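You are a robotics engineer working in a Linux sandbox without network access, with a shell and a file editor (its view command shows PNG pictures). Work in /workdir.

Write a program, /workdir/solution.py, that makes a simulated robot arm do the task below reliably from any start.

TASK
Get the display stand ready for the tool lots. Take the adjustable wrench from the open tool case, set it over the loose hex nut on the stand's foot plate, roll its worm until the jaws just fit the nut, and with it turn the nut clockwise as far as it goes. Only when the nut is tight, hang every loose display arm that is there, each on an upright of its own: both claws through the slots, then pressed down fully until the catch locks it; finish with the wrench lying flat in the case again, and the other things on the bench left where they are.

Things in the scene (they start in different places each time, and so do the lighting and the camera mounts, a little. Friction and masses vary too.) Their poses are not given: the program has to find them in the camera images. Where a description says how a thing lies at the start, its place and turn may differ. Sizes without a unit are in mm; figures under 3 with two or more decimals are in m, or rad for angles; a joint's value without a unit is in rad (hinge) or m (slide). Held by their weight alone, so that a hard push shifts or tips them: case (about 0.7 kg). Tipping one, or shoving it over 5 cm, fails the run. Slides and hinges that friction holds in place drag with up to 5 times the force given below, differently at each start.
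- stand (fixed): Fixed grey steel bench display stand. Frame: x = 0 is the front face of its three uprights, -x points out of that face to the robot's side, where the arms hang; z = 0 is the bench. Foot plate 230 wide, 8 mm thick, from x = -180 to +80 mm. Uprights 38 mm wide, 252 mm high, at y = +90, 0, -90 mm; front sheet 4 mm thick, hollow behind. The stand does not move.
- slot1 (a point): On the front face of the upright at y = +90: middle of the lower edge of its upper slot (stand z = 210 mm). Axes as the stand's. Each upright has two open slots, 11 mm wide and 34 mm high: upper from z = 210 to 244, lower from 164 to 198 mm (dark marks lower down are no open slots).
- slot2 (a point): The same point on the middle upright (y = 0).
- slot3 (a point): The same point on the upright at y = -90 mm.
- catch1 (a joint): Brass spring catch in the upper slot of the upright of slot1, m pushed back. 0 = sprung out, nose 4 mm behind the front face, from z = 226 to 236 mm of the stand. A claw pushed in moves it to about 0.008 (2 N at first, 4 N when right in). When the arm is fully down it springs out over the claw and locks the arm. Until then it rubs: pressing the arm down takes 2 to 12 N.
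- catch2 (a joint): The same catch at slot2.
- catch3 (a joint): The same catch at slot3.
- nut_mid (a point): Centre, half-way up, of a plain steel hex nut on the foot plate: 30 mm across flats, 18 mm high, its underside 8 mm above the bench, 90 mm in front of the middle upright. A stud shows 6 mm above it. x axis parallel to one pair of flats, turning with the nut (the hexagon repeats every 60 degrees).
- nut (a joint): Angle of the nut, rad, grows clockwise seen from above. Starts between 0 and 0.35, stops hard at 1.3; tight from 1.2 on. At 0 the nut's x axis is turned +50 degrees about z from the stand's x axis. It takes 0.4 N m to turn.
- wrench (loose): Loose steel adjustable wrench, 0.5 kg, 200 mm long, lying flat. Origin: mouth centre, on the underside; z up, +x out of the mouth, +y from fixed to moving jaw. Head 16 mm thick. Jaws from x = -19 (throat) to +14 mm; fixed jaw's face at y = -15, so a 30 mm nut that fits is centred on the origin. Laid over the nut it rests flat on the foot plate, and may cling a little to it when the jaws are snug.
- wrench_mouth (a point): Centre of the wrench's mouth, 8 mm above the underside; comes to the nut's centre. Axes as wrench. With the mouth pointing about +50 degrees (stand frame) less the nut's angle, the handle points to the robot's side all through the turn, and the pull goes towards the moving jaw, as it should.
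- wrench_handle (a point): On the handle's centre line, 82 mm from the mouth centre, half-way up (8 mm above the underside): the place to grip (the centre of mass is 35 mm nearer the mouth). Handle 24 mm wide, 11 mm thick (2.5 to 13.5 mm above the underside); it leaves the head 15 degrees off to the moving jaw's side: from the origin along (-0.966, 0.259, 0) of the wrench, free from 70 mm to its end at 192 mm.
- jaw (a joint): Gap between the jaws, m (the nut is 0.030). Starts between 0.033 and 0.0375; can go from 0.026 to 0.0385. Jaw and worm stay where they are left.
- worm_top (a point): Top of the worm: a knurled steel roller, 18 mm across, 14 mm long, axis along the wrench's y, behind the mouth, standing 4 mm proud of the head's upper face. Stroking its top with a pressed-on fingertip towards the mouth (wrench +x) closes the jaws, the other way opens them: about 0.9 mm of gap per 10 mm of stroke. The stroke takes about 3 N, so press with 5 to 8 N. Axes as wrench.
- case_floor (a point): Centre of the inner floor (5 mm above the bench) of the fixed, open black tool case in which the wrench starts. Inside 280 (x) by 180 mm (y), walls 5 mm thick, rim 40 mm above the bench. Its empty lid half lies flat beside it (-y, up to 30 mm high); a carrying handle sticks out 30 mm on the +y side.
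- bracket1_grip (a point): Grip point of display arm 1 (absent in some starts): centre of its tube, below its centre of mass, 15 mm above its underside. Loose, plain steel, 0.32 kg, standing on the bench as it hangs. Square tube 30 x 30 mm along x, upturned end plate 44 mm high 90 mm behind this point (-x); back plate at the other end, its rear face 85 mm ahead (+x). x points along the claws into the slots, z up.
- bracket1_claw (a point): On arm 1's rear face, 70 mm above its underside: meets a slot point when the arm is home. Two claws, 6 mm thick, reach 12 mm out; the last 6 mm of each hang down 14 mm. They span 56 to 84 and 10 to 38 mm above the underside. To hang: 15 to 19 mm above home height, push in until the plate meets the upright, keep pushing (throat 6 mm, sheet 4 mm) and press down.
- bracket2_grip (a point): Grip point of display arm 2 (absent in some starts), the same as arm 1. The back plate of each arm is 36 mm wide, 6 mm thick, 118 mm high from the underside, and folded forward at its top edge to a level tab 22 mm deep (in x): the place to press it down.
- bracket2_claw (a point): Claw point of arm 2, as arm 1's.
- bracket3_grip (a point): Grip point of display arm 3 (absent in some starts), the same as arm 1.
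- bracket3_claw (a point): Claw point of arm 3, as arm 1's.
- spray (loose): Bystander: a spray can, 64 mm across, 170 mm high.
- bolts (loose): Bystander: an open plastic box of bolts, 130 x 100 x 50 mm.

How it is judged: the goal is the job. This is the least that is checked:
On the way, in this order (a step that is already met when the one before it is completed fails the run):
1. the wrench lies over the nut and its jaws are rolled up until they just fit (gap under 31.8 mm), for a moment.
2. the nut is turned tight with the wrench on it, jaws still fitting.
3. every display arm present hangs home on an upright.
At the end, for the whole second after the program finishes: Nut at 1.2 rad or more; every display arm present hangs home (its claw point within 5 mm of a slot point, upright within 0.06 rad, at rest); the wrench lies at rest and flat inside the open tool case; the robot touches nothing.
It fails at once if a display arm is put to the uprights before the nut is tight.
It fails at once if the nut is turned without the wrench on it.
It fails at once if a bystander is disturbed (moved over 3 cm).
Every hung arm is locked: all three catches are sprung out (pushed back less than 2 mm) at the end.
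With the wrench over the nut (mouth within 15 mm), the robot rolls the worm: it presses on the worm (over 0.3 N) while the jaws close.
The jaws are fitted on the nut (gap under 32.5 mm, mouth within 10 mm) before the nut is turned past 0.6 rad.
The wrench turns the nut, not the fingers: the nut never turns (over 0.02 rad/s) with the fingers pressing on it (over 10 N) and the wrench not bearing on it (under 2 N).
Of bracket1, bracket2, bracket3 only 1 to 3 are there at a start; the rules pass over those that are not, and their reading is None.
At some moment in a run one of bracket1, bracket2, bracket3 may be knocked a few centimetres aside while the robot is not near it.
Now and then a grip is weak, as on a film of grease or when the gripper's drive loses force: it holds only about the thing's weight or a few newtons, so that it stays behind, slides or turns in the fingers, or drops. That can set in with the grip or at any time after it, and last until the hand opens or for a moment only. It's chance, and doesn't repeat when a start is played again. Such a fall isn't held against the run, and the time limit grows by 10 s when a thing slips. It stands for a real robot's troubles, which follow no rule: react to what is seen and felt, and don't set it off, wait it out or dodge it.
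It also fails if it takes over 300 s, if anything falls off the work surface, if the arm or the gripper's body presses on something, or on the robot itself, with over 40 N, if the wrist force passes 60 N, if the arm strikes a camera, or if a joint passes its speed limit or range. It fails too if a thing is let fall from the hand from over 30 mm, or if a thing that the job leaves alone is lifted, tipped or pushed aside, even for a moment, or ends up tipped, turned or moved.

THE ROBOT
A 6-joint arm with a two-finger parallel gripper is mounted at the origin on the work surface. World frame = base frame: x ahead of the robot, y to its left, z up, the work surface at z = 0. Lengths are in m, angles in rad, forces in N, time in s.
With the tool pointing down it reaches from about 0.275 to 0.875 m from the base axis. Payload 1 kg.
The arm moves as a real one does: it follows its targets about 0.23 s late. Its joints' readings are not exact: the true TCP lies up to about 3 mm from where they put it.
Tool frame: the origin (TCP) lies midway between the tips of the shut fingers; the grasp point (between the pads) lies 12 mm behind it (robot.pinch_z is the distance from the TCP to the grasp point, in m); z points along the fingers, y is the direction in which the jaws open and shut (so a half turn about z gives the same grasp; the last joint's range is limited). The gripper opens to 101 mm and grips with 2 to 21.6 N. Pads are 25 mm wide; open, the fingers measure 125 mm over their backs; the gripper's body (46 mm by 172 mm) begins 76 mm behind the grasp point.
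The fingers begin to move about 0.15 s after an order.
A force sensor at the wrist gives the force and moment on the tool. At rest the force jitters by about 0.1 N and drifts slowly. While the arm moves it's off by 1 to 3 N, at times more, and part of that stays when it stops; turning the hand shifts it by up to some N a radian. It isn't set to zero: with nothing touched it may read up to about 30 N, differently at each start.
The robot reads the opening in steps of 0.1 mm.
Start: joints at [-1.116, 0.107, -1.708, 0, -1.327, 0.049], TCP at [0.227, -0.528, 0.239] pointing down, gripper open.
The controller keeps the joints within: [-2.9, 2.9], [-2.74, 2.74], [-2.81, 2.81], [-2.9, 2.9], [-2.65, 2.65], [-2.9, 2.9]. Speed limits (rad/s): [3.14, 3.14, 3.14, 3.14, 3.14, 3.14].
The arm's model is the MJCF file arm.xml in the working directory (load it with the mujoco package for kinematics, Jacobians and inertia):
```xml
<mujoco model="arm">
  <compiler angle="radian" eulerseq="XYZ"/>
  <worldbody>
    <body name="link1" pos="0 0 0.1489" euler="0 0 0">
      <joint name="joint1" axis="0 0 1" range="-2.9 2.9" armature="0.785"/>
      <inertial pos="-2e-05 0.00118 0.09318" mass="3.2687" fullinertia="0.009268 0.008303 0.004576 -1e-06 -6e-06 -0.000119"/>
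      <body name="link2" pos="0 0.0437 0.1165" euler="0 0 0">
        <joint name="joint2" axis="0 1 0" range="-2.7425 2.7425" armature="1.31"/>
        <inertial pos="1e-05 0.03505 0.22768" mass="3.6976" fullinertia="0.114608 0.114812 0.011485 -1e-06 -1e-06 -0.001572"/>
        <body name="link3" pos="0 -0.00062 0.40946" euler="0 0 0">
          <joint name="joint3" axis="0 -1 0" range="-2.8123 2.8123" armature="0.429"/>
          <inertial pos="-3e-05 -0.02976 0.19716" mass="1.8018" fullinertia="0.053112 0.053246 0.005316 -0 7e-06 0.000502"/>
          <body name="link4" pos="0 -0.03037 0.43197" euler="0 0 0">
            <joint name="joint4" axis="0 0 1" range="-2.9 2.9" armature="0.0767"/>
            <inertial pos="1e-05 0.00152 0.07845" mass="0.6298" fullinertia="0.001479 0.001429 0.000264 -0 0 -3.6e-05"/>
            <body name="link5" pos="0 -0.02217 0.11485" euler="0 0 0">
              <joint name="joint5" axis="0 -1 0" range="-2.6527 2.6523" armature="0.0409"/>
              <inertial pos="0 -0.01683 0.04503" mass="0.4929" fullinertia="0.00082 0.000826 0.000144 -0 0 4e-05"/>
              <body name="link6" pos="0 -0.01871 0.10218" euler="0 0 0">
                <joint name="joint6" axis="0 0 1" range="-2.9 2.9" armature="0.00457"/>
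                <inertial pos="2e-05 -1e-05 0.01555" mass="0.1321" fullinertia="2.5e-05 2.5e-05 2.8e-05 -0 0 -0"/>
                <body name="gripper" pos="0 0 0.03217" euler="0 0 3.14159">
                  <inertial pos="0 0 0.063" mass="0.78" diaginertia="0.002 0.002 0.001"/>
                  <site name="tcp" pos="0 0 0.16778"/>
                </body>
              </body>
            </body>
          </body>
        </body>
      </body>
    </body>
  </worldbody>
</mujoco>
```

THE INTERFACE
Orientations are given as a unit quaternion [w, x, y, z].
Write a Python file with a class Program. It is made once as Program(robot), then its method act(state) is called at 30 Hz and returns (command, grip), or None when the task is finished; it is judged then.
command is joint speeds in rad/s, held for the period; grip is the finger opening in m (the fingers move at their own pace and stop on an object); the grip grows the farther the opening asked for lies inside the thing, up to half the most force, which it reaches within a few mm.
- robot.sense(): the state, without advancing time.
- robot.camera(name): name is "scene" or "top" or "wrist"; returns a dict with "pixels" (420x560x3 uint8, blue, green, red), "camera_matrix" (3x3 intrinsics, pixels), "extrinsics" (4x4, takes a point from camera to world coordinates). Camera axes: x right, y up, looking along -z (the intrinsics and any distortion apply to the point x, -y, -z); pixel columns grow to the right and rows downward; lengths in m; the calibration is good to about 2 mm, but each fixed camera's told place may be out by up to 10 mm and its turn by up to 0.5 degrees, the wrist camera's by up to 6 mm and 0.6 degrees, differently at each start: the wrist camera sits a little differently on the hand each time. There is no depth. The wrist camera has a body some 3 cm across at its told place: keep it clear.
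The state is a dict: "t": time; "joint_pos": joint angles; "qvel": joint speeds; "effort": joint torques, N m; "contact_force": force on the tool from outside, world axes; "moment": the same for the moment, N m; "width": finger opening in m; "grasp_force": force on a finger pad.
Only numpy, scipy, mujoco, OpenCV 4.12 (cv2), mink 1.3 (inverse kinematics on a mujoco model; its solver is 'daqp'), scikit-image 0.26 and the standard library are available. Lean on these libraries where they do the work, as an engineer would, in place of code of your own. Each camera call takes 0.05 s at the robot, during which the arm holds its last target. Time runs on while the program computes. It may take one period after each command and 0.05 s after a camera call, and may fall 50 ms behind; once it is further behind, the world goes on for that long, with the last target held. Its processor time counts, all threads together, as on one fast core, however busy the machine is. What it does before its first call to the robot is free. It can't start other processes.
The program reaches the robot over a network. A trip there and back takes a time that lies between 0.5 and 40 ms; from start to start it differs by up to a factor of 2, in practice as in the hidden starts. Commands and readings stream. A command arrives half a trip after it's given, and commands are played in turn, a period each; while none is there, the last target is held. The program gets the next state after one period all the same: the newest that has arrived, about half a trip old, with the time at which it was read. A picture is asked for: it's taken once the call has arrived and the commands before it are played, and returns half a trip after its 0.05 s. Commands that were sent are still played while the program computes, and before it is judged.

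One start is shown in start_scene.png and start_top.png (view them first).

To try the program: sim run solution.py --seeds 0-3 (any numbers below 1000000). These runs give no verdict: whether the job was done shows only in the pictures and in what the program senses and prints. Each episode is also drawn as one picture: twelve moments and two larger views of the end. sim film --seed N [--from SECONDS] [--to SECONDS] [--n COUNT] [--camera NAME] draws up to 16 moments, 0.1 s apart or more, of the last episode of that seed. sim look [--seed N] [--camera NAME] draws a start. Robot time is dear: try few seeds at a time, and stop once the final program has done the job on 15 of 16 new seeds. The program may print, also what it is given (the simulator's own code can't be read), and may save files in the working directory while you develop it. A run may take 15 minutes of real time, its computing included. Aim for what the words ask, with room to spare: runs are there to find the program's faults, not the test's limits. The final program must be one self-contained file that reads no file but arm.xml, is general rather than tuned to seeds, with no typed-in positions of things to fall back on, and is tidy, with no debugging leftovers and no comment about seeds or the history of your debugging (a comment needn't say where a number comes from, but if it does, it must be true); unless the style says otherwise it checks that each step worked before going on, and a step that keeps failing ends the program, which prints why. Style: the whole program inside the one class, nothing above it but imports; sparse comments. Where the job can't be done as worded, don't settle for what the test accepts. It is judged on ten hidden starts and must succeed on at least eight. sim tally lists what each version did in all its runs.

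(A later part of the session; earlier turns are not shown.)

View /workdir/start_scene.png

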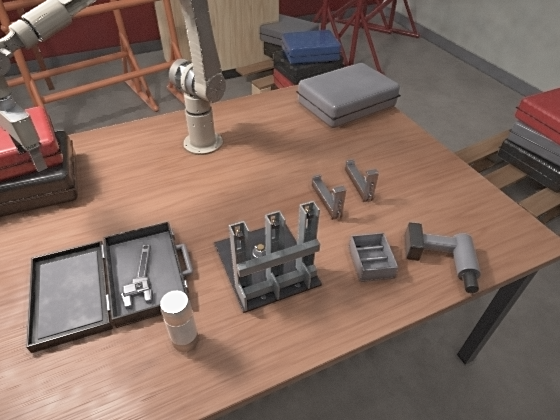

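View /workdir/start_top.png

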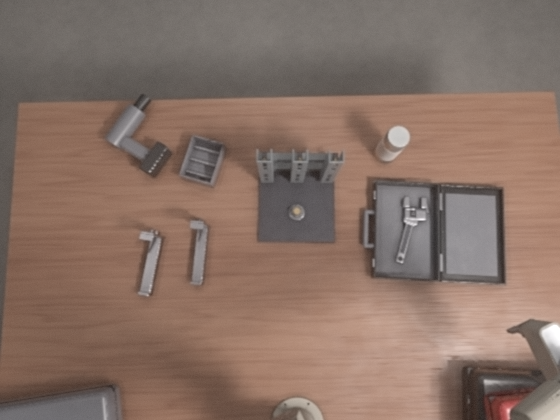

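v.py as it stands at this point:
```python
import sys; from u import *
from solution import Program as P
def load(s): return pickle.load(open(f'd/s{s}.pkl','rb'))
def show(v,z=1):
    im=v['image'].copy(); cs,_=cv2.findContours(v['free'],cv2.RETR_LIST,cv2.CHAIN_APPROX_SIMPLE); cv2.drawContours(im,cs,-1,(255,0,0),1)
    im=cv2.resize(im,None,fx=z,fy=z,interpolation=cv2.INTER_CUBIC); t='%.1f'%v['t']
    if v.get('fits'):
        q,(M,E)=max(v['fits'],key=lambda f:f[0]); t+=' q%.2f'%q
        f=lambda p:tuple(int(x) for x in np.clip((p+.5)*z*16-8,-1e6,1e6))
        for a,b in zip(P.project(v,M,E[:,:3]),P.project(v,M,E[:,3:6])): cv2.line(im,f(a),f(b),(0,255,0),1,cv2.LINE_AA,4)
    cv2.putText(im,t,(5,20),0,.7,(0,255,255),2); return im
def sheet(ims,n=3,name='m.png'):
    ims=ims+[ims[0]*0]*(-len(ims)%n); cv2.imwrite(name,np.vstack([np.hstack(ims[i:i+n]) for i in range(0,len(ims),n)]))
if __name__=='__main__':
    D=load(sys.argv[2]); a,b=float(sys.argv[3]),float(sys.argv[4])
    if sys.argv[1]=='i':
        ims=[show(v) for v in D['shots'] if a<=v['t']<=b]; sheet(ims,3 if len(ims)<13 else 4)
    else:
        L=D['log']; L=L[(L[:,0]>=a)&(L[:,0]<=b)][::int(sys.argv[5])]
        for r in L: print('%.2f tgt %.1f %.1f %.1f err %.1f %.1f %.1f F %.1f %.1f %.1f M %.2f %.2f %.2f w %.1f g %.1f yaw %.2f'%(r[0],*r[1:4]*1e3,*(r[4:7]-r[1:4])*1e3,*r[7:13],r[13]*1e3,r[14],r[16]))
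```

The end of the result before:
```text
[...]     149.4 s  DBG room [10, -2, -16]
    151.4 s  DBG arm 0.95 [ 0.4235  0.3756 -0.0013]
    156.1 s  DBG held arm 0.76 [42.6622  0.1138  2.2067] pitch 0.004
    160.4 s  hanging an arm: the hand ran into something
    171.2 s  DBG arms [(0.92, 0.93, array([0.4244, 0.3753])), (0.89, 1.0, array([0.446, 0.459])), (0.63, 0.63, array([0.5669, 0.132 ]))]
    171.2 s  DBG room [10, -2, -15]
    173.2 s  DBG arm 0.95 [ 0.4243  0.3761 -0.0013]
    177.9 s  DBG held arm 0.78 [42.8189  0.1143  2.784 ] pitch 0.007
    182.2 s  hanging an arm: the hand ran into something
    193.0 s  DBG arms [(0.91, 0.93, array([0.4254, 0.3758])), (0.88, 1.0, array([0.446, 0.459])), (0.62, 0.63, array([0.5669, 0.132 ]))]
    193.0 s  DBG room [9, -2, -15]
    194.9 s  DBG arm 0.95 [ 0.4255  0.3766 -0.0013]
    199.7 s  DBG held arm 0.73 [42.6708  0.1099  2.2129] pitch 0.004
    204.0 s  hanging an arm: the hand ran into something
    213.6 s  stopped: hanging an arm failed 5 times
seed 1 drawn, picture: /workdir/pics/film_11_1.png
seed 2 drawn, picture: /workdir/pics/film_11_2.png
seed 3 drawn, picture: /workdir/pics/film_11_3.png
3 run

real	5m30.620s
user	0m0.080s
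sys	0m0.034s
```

```bash
cd /workdir; python v.py l 2 108 113.3 5; echo; python v.py l 1 16 18.6 2; echo; python v.py l 3 75.3 77.6 2; echo; python v.py l 3 64.9 69.2 4; python v.py i 3 100 130
```

View /workdir/m.png

```text
108.01 tgt 608.4 80.8 149.9 err 6.5 -0.6 -5.7 F 0.3 -0.4 3.0 M 0.33 -0.07 0.01 w 48.0 g 0.0 yaw -0.10
108.17 tgt 608.4 80.8 198.1 err 1.1 -0.3 -53.5 F -0.2 0.3 1.3 M 0.33 -0.06 0.01 w 48.0 g 0.0 yaw -0.10
108.34 tgt 608.4 80.8 257.5 err -1.8 -0.4 -90.3 F 0.1 0.1 2.1 M 0.34 -0.08 -0.00 w 48.0 g 0.0 yaw -0.10
108.51 tgt 608.4 80.8 279.8 err 1.2 0.2 -59.7 F -0.9 0.9 2.5 M 0.34 -0.09 0.00 w 48.0 g 0.0 yaw -0.10
108.67 tgt 614.4 80.1 279.8 err -3.8 1.1 -16.4 F -0.1 1.1 3.6 M 0.33 -0.08 0.01 w 48.0 g 0.0 yaw -0.10
108.84 tgt 639.9 77.2 279.2 err -29.5 4.1 -3.2 F -0.2 -0.4 3.0 M 0.34 -0.02 0.01 w 40.2 g 0.0 yaw -0.10
109.01 tgt 650.2 76.0 278.9 err -24.8 3.6 -0.7 F 0.9 0.3 3.5 M 0.33 -0.07 0.01 w 17.2 g 0.0 yaw -0.10
109.17 tgt 650.2 76.0 278.9 err -8.4 1.2 -2.6 F 0.5 0.2 2.4 M 0.34 -0.11 0.00 w 0.9 g 0.0 yaw -0.10
109.34 tgt 650.2 76.0 276.3 err -2.2 0.4 1.5 F 0.3 0.2 2.5 M 0.34 -0.09 0.01 w 0.5 g 0.0 yaw -0.10
109.51 tgt 650.2 76.0 271.0 err -0.7 0.2 7.4 F -0.0 -0.2 2.6 M 0.34 -0.08 0.00 w 0.5 g 0.0 yaw -0.10
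109.67 tgt 650.2 76.0 270.9 err 0.3 0.2 4.2 F 0.3 0.0 2.8 M 0.34 -0.07 0.00 w 0.5 g 0.0 yaw -0.10
109.84 tgt 650.2 76.0 270.9 err -0.0 0.1 0.8 F 0.1 0.0 2.4 M 0.34 -0.07 0.00 w 0.5 g 0.0 yaw -0.10
110.01 tgt 650.2 76.0 270.9 err 0.1 0.1 0.5 F 0.2 0.3 2.8 M 0.34 -0.09 0.01 w 0.5 g 0.0 yaw -0.10
110.17 tgt 650.2 76.0 270.2 err 0.0 0.0 0.8 F 0.1 0.1 0.1 M 0.35 -0.08 -0.00 w 0.5 g 0.0 yaw -0.10
110.34 tgt 650.2 76.0 266.9 err 0.1 0.0 4.0 F -0.4 0.0 -0.0 M 0.35 -0.08 0.00 w 0.5 g 0.0 yaw -0.10
110.51 tgt 650.2 76.0 263.6 err 0.0 0.0 5.3 F -0.5 -0.3 0.0 M 0.34 -0.07 0.01 w 0.5 g 0.0 yaw -0.10
110.67 tgt 650.2 76.0 260.2 err -0.0 -0.0 5.4 F -0.2 0.2 -0.2 M 0.34 -0.09 0.01 w 0.5 g 0.0 yaw -0.10
110.84 tgt 650.2 76.0 256.9 err -0.0 -0.0 5.5 F 0.2 0.4 -0.3 M 0.34 -0.08 0.01 w 0.5 g 0.0 yaw -0.10
111.01 tgt 650.2 76.0 253.6 err -0.0 0.0 5.6 F -0.4 0.2 -0.2 M 0.34 -0.08 -0.00 w 0.5 g 0.0 yaw -0.10
111.17 tgt 650.2 76.0 250.2 err 0.1 0.0 6.3 F -0.1 0.1 0.7 M 0.33 -0.00 0.01 w 0.5 g 0.1 yaw -0.10
111.34 tgt 650.2 76.0 246.9 err 0.4 0.1 9.5 F -1.6 -0.1 5.6 M 0.36 0.24 0.01 w 0.5 g 2.7 yaw -0.10
111.51 tgt 650.2 76.0 243.6 err 0.5 0.1 12.7 F -3.3 -0.0 9.2 M 0.37 0.54 0.01 w 0.5 g 4.6 yaw -0.10
111.67 tgt 650.2 76.0 240.2 err 0.6 0.1 15.9 F -4.8 0.3 12.6 M 0.38 0.80 0.01 w 0.5 g 6.2 yaw -0.10
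111.84 tgt 650.2 76.0 236.9 err 0.7 0.1 19.2 F -6.1 0.0 15.5 M 0.40 1.06 0.00 w 0.5 g 7.8 yaw -0.10
112.01 tgt 650.2 76.0 236.2 err 1.1 0.2 19.8 F -7.4 0.1 18.6 M 0.43 1.29 0.01 w 0.5 g 9.4 yaw -0.10
112.17 tgt 650.2 76.0 238.6 err 1.2 0.2 17.4 F -8.4 0.4 20.3 M 0.43 1.46 0.01 w 0.5 g 10.2 yaw -0.10
112.34 tgt 650.2 76.0 258.1 err 1.2 0.2 -2.1 F -8.1 -0.1 20.3 M 0.43 1.43 0.01 w 0.5 g 10.2 yaw -0.10
112.51 tgt 650.2 76.0 270.8 err 0.8 0.1 -14.6 F -3.5 0.3 9.1 M 0.40 0.55 0.01 w 0.5 g 4.5 yaw -0.10
112.67 tgt 650.2 76.0 270.9 err -1.3 -0.3 -13.1 F 0.0 -0.1 -0.3 M 0.34 -0.04 0.01 w 0.5 g 0.0 yaw -0.10
112.84 tgt 650.2 76.0 270.9 err -0.0 -0.1 -3.4 F -0.0 0.2 0.9 M 0.34 -0.07 0.00 w 0.5 g 0.0 yaw -0.10
113.01 tgt 650.2 76.0 270.9 err -0.4 -0.1 -2.0 F 0.1 0.1 -0.3 M 0.35 -0.08 -0.00 w 0.5 g 0.0 yaw -0.10
113.17 tgt 650.2 76.0 270.9 err -0.1 -0.1 -0.6 F -0.3 -0.3 0.2 M 0.34 -0.08 0.00 w 0.5 g 0.0 yaw -0.10

16.02 tgt 514.1 -355.6 6.0 err 0.2 -0.2 14.6 F -0.5 0.2 0.4 M -0.02 0.07 -0.15 w 86.0 g 0.0 yaw -0.07
16.09 tgt 514.1 -355.6 5.8 err -0.2 0.1 9.8 F -0.7 -0.6 -0.3 M -0.02 0.07 -0.16 w 86.0 g 0.0 yaw -0.07
16.16 tgt 514.1 -355.6 5.8 err -0.4 0.2 6.0 F -0.3 0.6 0.1 M -0.02 0.08 -0.16 w 86.0 g 0.0 yaw -0.07
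16.23 tgt 514.1 -355.6 5.8 err -0.4 0.2 3.5 F -0.5 0.3 0.3 M -0.02 0.08 -0.16 w 86.0 g 0.0 yaw -0.07
16.29 tgt 514.1 -355.6 5.8 err -0.2 0.1 2.0 F 0.0 0.4 0.4 M -0.02 0.08 -0.15 w 86.0 g 0.0 yaw -0.07
16.36 tgt 514.1 -355.6 5.8 err 0.1 -0.1 1.4 F -0.1 0.0 0.2 M -0.02 0.08 -0.15 w 86.0 g 0.0 yaw -0.07
16.43 tgt 514.1 -355.6 5.8 err 0.2 -0.2 1.1 F 0.1 -0.3 0.3 M -0.02 0.07 -0.16 w 86.0 g 0.0 yaw -0.07
16.49 tgt 514.1 -355.6 5.8 err 0.3 -0.2 0.8 F -0.3 0.1 0.6 M -0.01 0.07 -0.15 w 86.0 g 0.0 yaw -0.07
16.56 tgt 514.1 -355.6 5.8 err 0.2 -0.2 0.6 F -0.1 0.0 -0.0 M -0.01 0.07 -0.15 w 86.0 g 0.0 yaw -0.07
16.62 tgt 514.1 -355.6 5.8 err 0.2 -0.2 0.5 F -0.1 0.1 0.5 M -0.02 0.07 -0.15 w 86.0 g 0.0 yaw -0.07
16.69 tgt 514.1 -355.6 5.8 err 0.1 -0.1 0.4 F -0.1 -0.1 0.7 M -0.02 0.07 -0.16 w 86.0 g 0.0 yaw -0.07
16.76 tgt 514.1 -355.6 5.8 err 0.1 -0.1 0.3 F -0.2 -0.0 0.5 M -0.02 0.08 -0.15 w 86.0 g 0.0 yaw -0.07
16.82 tgt 514.1 -355.6 5.8 err 0.1 -0.1 0.2 F -0.3 -0.1 0.4 M -0.01 0.07 -0.15 w 85.4 g 0.0 yaw -0.07
16.89 tgt 514.1 -355.6 5.8 err 0.1 -0.1 0.2 F 0.0 0.1 0.5 M -0.02 0.07 -0.15 w 79.2 g 0.0 yaw -0.07
16.96 tgt 514.1 -355.6 5.8 err 0.0 -0.1 0.1 F -0.1 -0.1 0.4 M -0.02 0.08 -0.15 w 70.4 g 0.0 yaw -0.07
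17.02 tgt 514.1 -355.6 5.8 err 0.0 -0.2 0.1 F -0.3 0.1 0.4 M -0.05 0.07 -0.14 w 66.0 g 10.8 yaw -0.07
17.09 tgt 514.1 -355.6 5.8 err 0.0 -0.2 0.1 F -0.3 -0.5 0.3 M -0.08 0.10 -0.15 w 66.0 g 10.8 yaw -0.07
17.16 tgt 514.1 -355.6 5.8 err 0.0 -0.2 0.1 F -0.2 -0.3 0.6 M -0.09 0.10 -0.15 w 66.0 g 10.8 yaw -0.07
17.23 tgt 514.1 -355.6 5.9 err 0.0 -0.2 0.0 F -0.3 0.0 0.3 M -0.07 0.09 -0.14 w 66.0 g 10.8 yaw -0.07
17.29 tgt 514.1 -355.6 6.3 err 0.0 -0.2 -0.4 F -0.1 -0.3 0.3 M -0.04 0.09 -0.11 w 66.0 g 10.8 yaw -0.07
17.36 tgt 514.1 -355.6 7.5 err 0.0 -0.2 -1.5 F -0.1 -0.3 0.7 M -0.05 0.09 -0.12 w 66.0 g 10.8 yaw -0.07
17.43 tgt 514.1 -355.6 9.3 err 0.0 -0.2 -3.3 F -0.2 -0.3 0.3 M -0.07 0.11 -0.12 w 66.0 g 10.8 yaw -0.07
17.49 tgt 514.1 -355.6 11.7 err -0.0 -0.2 -5.8 F 0.1 -0.3 0.4 M -0.09 0.08 -0.12 w 66.0 g 10.8 yaw -0.07
17.56 tgt 514.1 -355.6 14.6 err -0.0 -0.2 -8.7 F 0.2 -0.7 -0.8 M -0.15 -0.00 -0.10 w 66.0 g 10.8 yaw -0.07
17.62 tgt 514.1 -355.6 17.8 err -0.4 -0.1 -11.8 F 0.6 -1.2 -2.6 M -0.25 -0.10 -0.17 w 66.0 g 10.8 yaw -0.07
17.69 tgt 514.1 -355.6 21.0 err -1.5 0.9 -14.3 F 0.8 -0.2 -3.8 M -0.19 -0.04 -0.15 w 66.0 g 10.8 yaw -0.07
17.76 tgt 514.1 -355.6 23.9 err -2.6 2.0 -15.6 F -0.0 0.2 -3.7 M -0.09 0.05 -0.14 w 66.0 g 10.8 yaw -0.07
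17.82 tgt 514.1 -355.6 26.3 err -2.8 2.0 -15.2 F 0.1 0.3 -3.7 M -0.02 0.07 -0.15 w 66.0 g 10.8 yaw -0.07
17.89 tgt 514.1 -355.6 28.1 err -2.7 2.0 -13.8 F 0.1 0.5 -3.2 M -0.03 0.10 -0.15 w 65.8 g 10.8 yaw -0.07
17.96 tgt 514.1 -355.6 29.2 err -2.3 1.9 -11.6 F -0.2 0.6 -4.1 M 0.04 0.12 -0.15 w 65.5 g 10.8 yaw -0.07
18.02 tgt 513.9 -355.6 28.7 err 0.1 -0.3 -5.2 F 0.3 0.7 0.2 M 0.03 0.07 -0.19 w 49.4 g 0.0 yaw -0.07
18.09 tgt 513.5 -355.4 26.3 err 3.6 -2.3 2.8 F 1.1 -1.0 1.5 M -0.06 0.06 -0.15 w 30.3 g 0.0 yaw -0.07
18.16 tgt 512.8 -355.1 22.9 err 3.9 -2.1 7.4 F 0.1 -0.3 1.0 M -0.02 0.07 -0.16 w 11.4 g 0.0 yaw -0.07
18.23 tgt 512.3 -354.9 20.6 err 2.8 -1.7 8.8 F -0.6 -0.2 0.5 M -0.02 0.11 -0.16 w 2.8 g 0.0 yaw -0.07
18.29 tgt 512.2 -354.8 20.0 err 2.8 -1.3 8.8 F -0.1 0.1 0.3 M 0.01 0.09 -0.16 w 0.7 g 0.0 yaw -0.07
18.36 tgt 512.2 -354.8 20.0 err 3.1 -1.5 7.8 F 0.2 0.0 0.9 M -0.03 0.05 -0.15 w 0.5 g 0.0 yaw -0.07
18.43 tgt 512.2 -354.8 20.0 err 2.1 -1.1 5.3 F -0.2 -0.1 0.7 M -0.03 0.08 -0.16 w 0.5 g 0.0 yaw -0.07
18.49 tgt 512.2 -354.8 20.0 err 1.1 -0.4 3.1 F -0.5 0.2 2.9 M -0.01 0.09 -0.15 w 0.5 g 1.6 yaw -0.07
18.56 tgt 512.2 -354.8 20.5 err 1.3 -0.5 2.8 F -0.7 0.2 3.0 M 0.08 0.15 -0.14 w 0.5 g 1.4 yaw -0.07

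75.33 tgt 538.9 45.5 8.8 err -0.1 -0.0 11.6 F 0.3 -0.0 0.1 M -0.01 -0.09 0.03 w 86.0 g 0.0 yaw -0.41
75.39 tgt 538.9 45.5 8.8 err -0.3 -0.1 7.5 F 0.2 0.4 -0.3 M 0.00 -0.08 0.04 w 86.0 g 0.0 yaw -0.41
75.46 tgt 538.9 45.5 8.8 err -0.4 -0.1 4.4 F 0.1 0.4 -0.3 M -0.01 -0.08 0.03 w 86.0 g 0.0 yaw -0.41
75.53 tgt 538.9 45.5 8.8 err -0.3 -0.1 2.5 F -0.1 0.0 -0.5 M 0.00 -0.09 0.03 w 86.0 g 0.0 yaw -0.41
75.59 tgt 538.9 45.5 8.8 err -0.0 -0.0 1.6 F 0.1 0.0 -0.6 M -0.00 -0.09 0.03 w 86.0 g 0.0 yaw -0.41
75.66 tgt 538.9 45.5 8.8 err 0.2 -0.0 1.1 F 0.1 0.1 -0.2 M -0.00 -0.09 0.03 w 86.0 g 0.0 yaw -0.41
75.72 tgt 538.9 45.5 8.8 err 0.3 -0.0 0.9 F -0.3 0.2 0.1 M -0.00 -0.09 0.03 w 86.0 g 0.0 yaw -0.41
75.79 tgt 538.9 45.5 8.8 err 0.3 -0.0 0.6 F 0.2 -0.1 -0.2 M 0.00 -0.09 0.03 w 86.0 g 0.0 yaw -0.41
75.86 tgt 538.9 45.5 8.8 err 0.3 -0.0 0.5 F -0.2 -0.1 -0.3 M -0.01 -0.09 0.03 w 86.0 g 0.0 yaw -0.41
75.92 tgt 538.9 45.5 8.8 err 0.2 -0.0 0.4 F -0.1 -0.3 -0.1 M -0.00 -0.08 0.03 w 86.0 g 0.0 yaw -0.41
75.99 tgt 538.9 45.5 8.8 err 0.2 -0.0 0.3 F -0.2 -0.2 -0.1 M -0.01 -0.08 0.02 w 86.0 g 0.0 yaw -0.41
76.06 tgt 538.9 45.5 8.8 err 0.1 -0.0 0.2 F -0.2 -0.3 0.0 M -0.01 -0.08 0.03 w 86.0 g 0.0 yaw -0.41
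76.12 tgt 538.9 45.5 8.8 err 0.1 -0.0 0.2 F -0.0 -0.1 0.2 M -0.00 -0.08 0.03 w 82.0 g 0.0 yaw -0.41
76.19 tgt 538.9 45.5 8.8 err 0.1 -0.0 0.1 F -0.0 -0.2 -0.0 M -0.00 -0.08 0.02 w 73.9 g 0.0 yaw -0.41
76.26 tgt 538.9 45.5 8.8 err -0.1 -0.2 0.1 F -0.5 -0.8 1.1 M -0.13 -0.06 0.02 w 66.1 g 10.8 yaw -0.41
76.33 tgt 538.9 45.5 8.8 err -0.1 -0.2 0.1 F -0.4 -0.7 0.4 M -0.14 -0.05 0.02 w 66.1 g 10.8 yaw -0.41
76.39 tgt 538.9 45.5 8.8 err -0.1 -0.2 0.1 F -0.3 -0.4 -0.1 M -0.10 -0.05 0.03 w 66.1 g 10.8 yaw -0.41
76.46 tgt 538.9 45.5 8.8 err -0.1 -0.2 0.1 F -0.3 -0.5 0.2 M -0.09 -0.04 0.04 w 66.1 g 10.8 yaw -0.41
76.53 tgt 538.9 45.5 9.0 err -0.1 -0.2 -0.1 F -0.2 -0.6 0.3 M -0.11 -0.04 0.03 w 66.1 g 10.8 yaw -0.41
76.59 tgt 538.9 45.5 9.8 err -0.1 -0.2 -0.9 F -0.3 -0.5 0.5 M -0.12 -0.05 0.03 w 66.1 g 10.8 yaw -0.41
76.66 tgt 538.9 45.5 11.3 err -0.1 -0.2 -2.4 F -0.3 -0.2 0.5 M -0.11 -0.04 0.08 w 66.0 g 10.8 yaw -0.41
76.72 tgt 538.9 45.5 13.4 err -0.1 -0.2 -4.5 F -0.1 -0.4 0.6 M -0.11 -0.05 0.09 w 66.0 g 10.8 yaw -0.41
76.79 tgt 538.9 45.5 16.1 err -0.1 -0.2 -7.2 F 0.3 -0.6 -0.5 M -0.11 -0.12 0.09 w 66.0 g 10.8 yaw -0.41
76.86 tgt 538.9 45.5 19.2 err -0.5 -0.1 -10.3 F 0.4 -0.6 -2.3 M -0.07 -0.24 0.01 w 66.0 g 10.8 yaw -0.41
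76.92 tgt 538.9 45.5 22.4 err -1.8 0.1 -13.2 F 1.0 0.2 -4.9 M -0.01 -0.23 0.01 w 66.0 g 10.8 yaw -0.41
76.99 tgt 538.9 45.5 25.4 err -3.2 0.2 -15.1 F 1.0 1.0 -4.5 M 0.10 -0.20 0.09 w 66.0 g 10.8 yaw -0.41
77.06 tgt 538.9 45.5 28.1 err -3.1 0.2 -14.8 F 0.5 1.0 -4.5 M 0.15 -0.14 0.08 w 66.0 g 10.8 yaw -0.41
77.12 tgt 538.9 45.5 30.3 err -3.1 0.2 -13.9 F 0.4 0.9 -4.9 M 0.12 -0.12 0.07 w 65.8 g 10.8 yaw -0.41
77.19 tgt 538.9 45.5 31.7 err -2.8 0.1 -12.1 F -0.0 0.7 -5.0 M 0.12 -0.10 0.06 w 65.7 g 10.8 yaw -0.41
77.26 tgt 538.9 45.5 32.1 err -2.3 -0.8 -8.1 F -1.6 -1.6 -0.1 M -0.09 0.11 0.08 w 56.6 g 0.0 yaw -0.41
77.33 tgt 538.5 45.4 30.9 err 3.4 0.3 -0.9 F 0.5 0.4 0.6 M 0.07 -0.13 0.02 w 37.5 g 0.0 yaw -0.41
77.39 tgt 537.7 45.1 28.1 err 4.8 0.8 4.7 F 0.1 0.6 0.6 M 0.02 -0.09 0.03 w 18.5 g 0.0 yaw -0.41
77.46 tgt 536.9 44.9 25.4 err 3.9 0.4 7.1 F -0.1 -0.9 0.2 M -0.04 -0.05 0.03 w 4.8 g 0.0 yaw -0.41
77.53 tgt 536.6 44.7 24.2 err 3.6 1.1 7.8 F -0.2 0.1 -0.6 M 0.03 -0.08 0.03 w 1.2 g 0.0 yaw -0.41
77.59 tgt 536.6 44.7 24.1 err 3.8 0.7 7.5 F -0.2 -0.5 0.1 M -0.01 -0.09 0.03 w 0.5 g 0.0 yaw -0.41

65.00 tgt 538.1 54.6 30.8 err -0.6 0.3 0.2 F -0.1 -0.1 -0.3 M -0.01 -0.08 0.03 w 0.5 g 0.0 yaw -0.41
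65.13 tgt 545.5 51.3 30.8 err -8.0 3.5 0.1 F -0.2 -0.2 -0.2 M -0.00 -0.08 0.03 w 0.5 g 0.0 yaw -0.41
65.27 tgt 551.2 48.9 30.8 err -11.5 5.2 0.0 F -0.8 0.3 -0.6 M 0.01 -0.07 0.03 w 0.5 g 0.0 yaw -0.41
65.40 tgt 551.2 48.8 30.8 err -5.6 2.5 0.0 F 0.4 -0.1 -0.0 M -0.01 -0.10 0.03 w 0.5 g 0.0 yaw -0.41
65.53 tgt 551.2 48.8 30.8 err -1.8 0.8 -0.1 F -0.1 -0.2 -0.6 M -0.00 -0.09 0.03 w 0.5 g 0.0 yaw -0.41
65.67 tgt 551.2 48.8 30.8 err -0.7 0.2 -0.2 F 0.4 0.1 -0.2 M -0.00 -0.09 0.03 w 0.5 g 0.0 yaw -0.41
65.80 tgt 551.2 48.8 30.8 err -0.3 0.1 -0.0 F 0.4 0.0 -0.3 M -0.00 -0.09 0.04 w 0.5 g 0.0 yaw -0.41
65.93 tgt 551.2 48.8 30.5 err -0.1 0.1 0.4 F -0.1 -0.0 -0.2 M -0.00 -0.09 0.03 w 0.5 g 0.0 yaw -0.41
66.07 tgt 551.2 48.8 29.1 err -0.0 0.0 1.7 F -0.0 0.1 -0.1 M -0.00 -0.09 0.03 w 0.5 g 0.0 yaw -0.41
66.20 tgt 551.2 48.8 27.8 err -0.0 0.0 2.6 F -0.4 0.3 -0.1 M 0.00 -0.08 0.03 w 0.5 g 0.0 yaw -0.41
66.33 tgt 551.2 48.8 26.5 err 0.2 0.0 2.9 F -0.4 0.2 0.0 M -0.00 -0.09 0.04 w 0.5 g 0.0 yaw -0.41
66.47 tgt 551.2 48.8 25.1 err 0.5 0.1 3.1 F -0.3 0.2 -0.2 M -0.00 -0.08 0.03 w 0.5 g 0.0 yaw -0.41
66.60 tgt 551.2 48.8 23.8 err 0.8 0.1 3.3 F -0.4 -0.4 0.2 M -0.01 -0.09 0.03 w 0.5 g 0.0 yaw -0.41
66.73 tgt 551.2 48.8 22.5 err 0.9 0.1 4.2 F -1.5 -0.1 2.5 M 0.00 0.08 0.03 w 0.5 g 1.3 yaw -0.41
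66.87 tgt 551.2 48.8 24.7 err 1.0 0.1 1.7 F -2.4 -0.1 5.9 M 0.01 0.34 0.04 w 0.5 g 3.0 yaw -0.41
67.00 tgt 551.2 48.8 24.6 err 1.0 0.1 1.7 F -2.6 -0.1 5.9 M 0.01 0.36 0.04 w 0.5 g 3.1 yaw -0.41
67.13 tgt 550.0 49.4 24.5 err 2.3 -0.5 1.8 F -2.5 -0.1 5.8 M 0.02 0.34 0.04 w 0.5 g 3.0 yaw -0.41
67.27 tgt 548.3 50.1 24.5 err 4.0 -1.2 1.9 F -2.1 -0.2 5.5 M 0.02 0.28 0.03 w 0.5 g 2.9 yaw -0.41
67.40 tgt 546.5 50.9 24.4 err 5.6 -2.0 2.1 F -1.1 -0.2 5.6 M -0.06 0.09 0.03 w 0.5 g 2.9 yaw -0.41
67.53 tgt 544.8 51.6 24.3 err 7.3 -2.7 2.4 F 0.4 -1.1 4.1 M -0.22 -0.20 0.04 w 0.5 g 2.2 yaw -0.41
67.67 tgt 543.1 52.4 24.1 err 8.5 -3.0 2.6 F 2.4 -2.0 4.4 M -0.39 -0.55 0.04 w 0.5 g 2.0 yaw -0.41
67.80 tgt 547.1 50.7 24.0 err 2.3 0.2 2.6 F 2.5 -1.6 4.3 M -0.35 -0.67 0.03 w 0.5 g 2.4 yaw -0.41
67.93 tgt 547.1 50.7 26.7 err 0.3 1.2 -0.2 F 2.6 -1.8 5.9 M -0.43 -0.70 0.04 w 0.5 g 2.9 yaw -0.41
68.07 tgt 547.1 50.7 32.0 err 0.3 1.2 -5.5 F 1.8 -1.5 5.9 M -0.30 -0.55 0.03 w 0.5 g 3.0 yaw -0.41
68.20 tgt 547.1 50.7 32.5 err -1.3 1.5 -5.8 F 2.3 -0.0 2.4 M -0.07 -0.55 0.03 w 0.5 g 1.4 yaw -0.41
68.33 tgt 545.8 51.2 32.3 err -4.4 0.8 -5.5 F 0.0 0.4 1.7 M 0.08 -0.19 0.03 w 0.5 g 1.1 yaw -0.41
68.47 tgt 540.0 53.8 31.2 err 1.6 -2.7 -3.4 F -0.3 -0.1 -0.2 M -0.00 -0.08 0.03 w 0.5 g 0.0 yaw -0.41
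68.60 tgt 537.5 54.9 30.8 err 5.8 -3.4 -0.1 F -0.2 -0.4 0.0 M -0.01 -0.12 0.03 w 0.5 g 0.0 yaw -0.41
68.73 tgt 537.5 54.9 30.8 err 3.0 -1.5 0.6 F -0.4 0.1 -0.1 M 0.01 -0.09 0.03 w 0.5 g 0.0 yaw -0.41
68.87 tgt 537.5 54.9 30.8 err 0.7 -0.7 0.1 F -0.2 -0.3 0.0 M 0.00 -0.08 0.03 w 0.5 g 0.0 yaw -0.41
69.00 tgt 537.5 54.9 30.8 err 0.5 -0.2 0.3 F -0.2 -0.4 0.1 M -0.01 -0.09 0.04 w 0.5 g 0.0 yaw -0.41
69.13 tgt 537.6 54.8 30.8 err 0.0 -0.1 0.1 F -0.1 -0.4 0.1 M 0.00 -0.09 0.03 w 0.5 g 0.0 yaw -0.41
```

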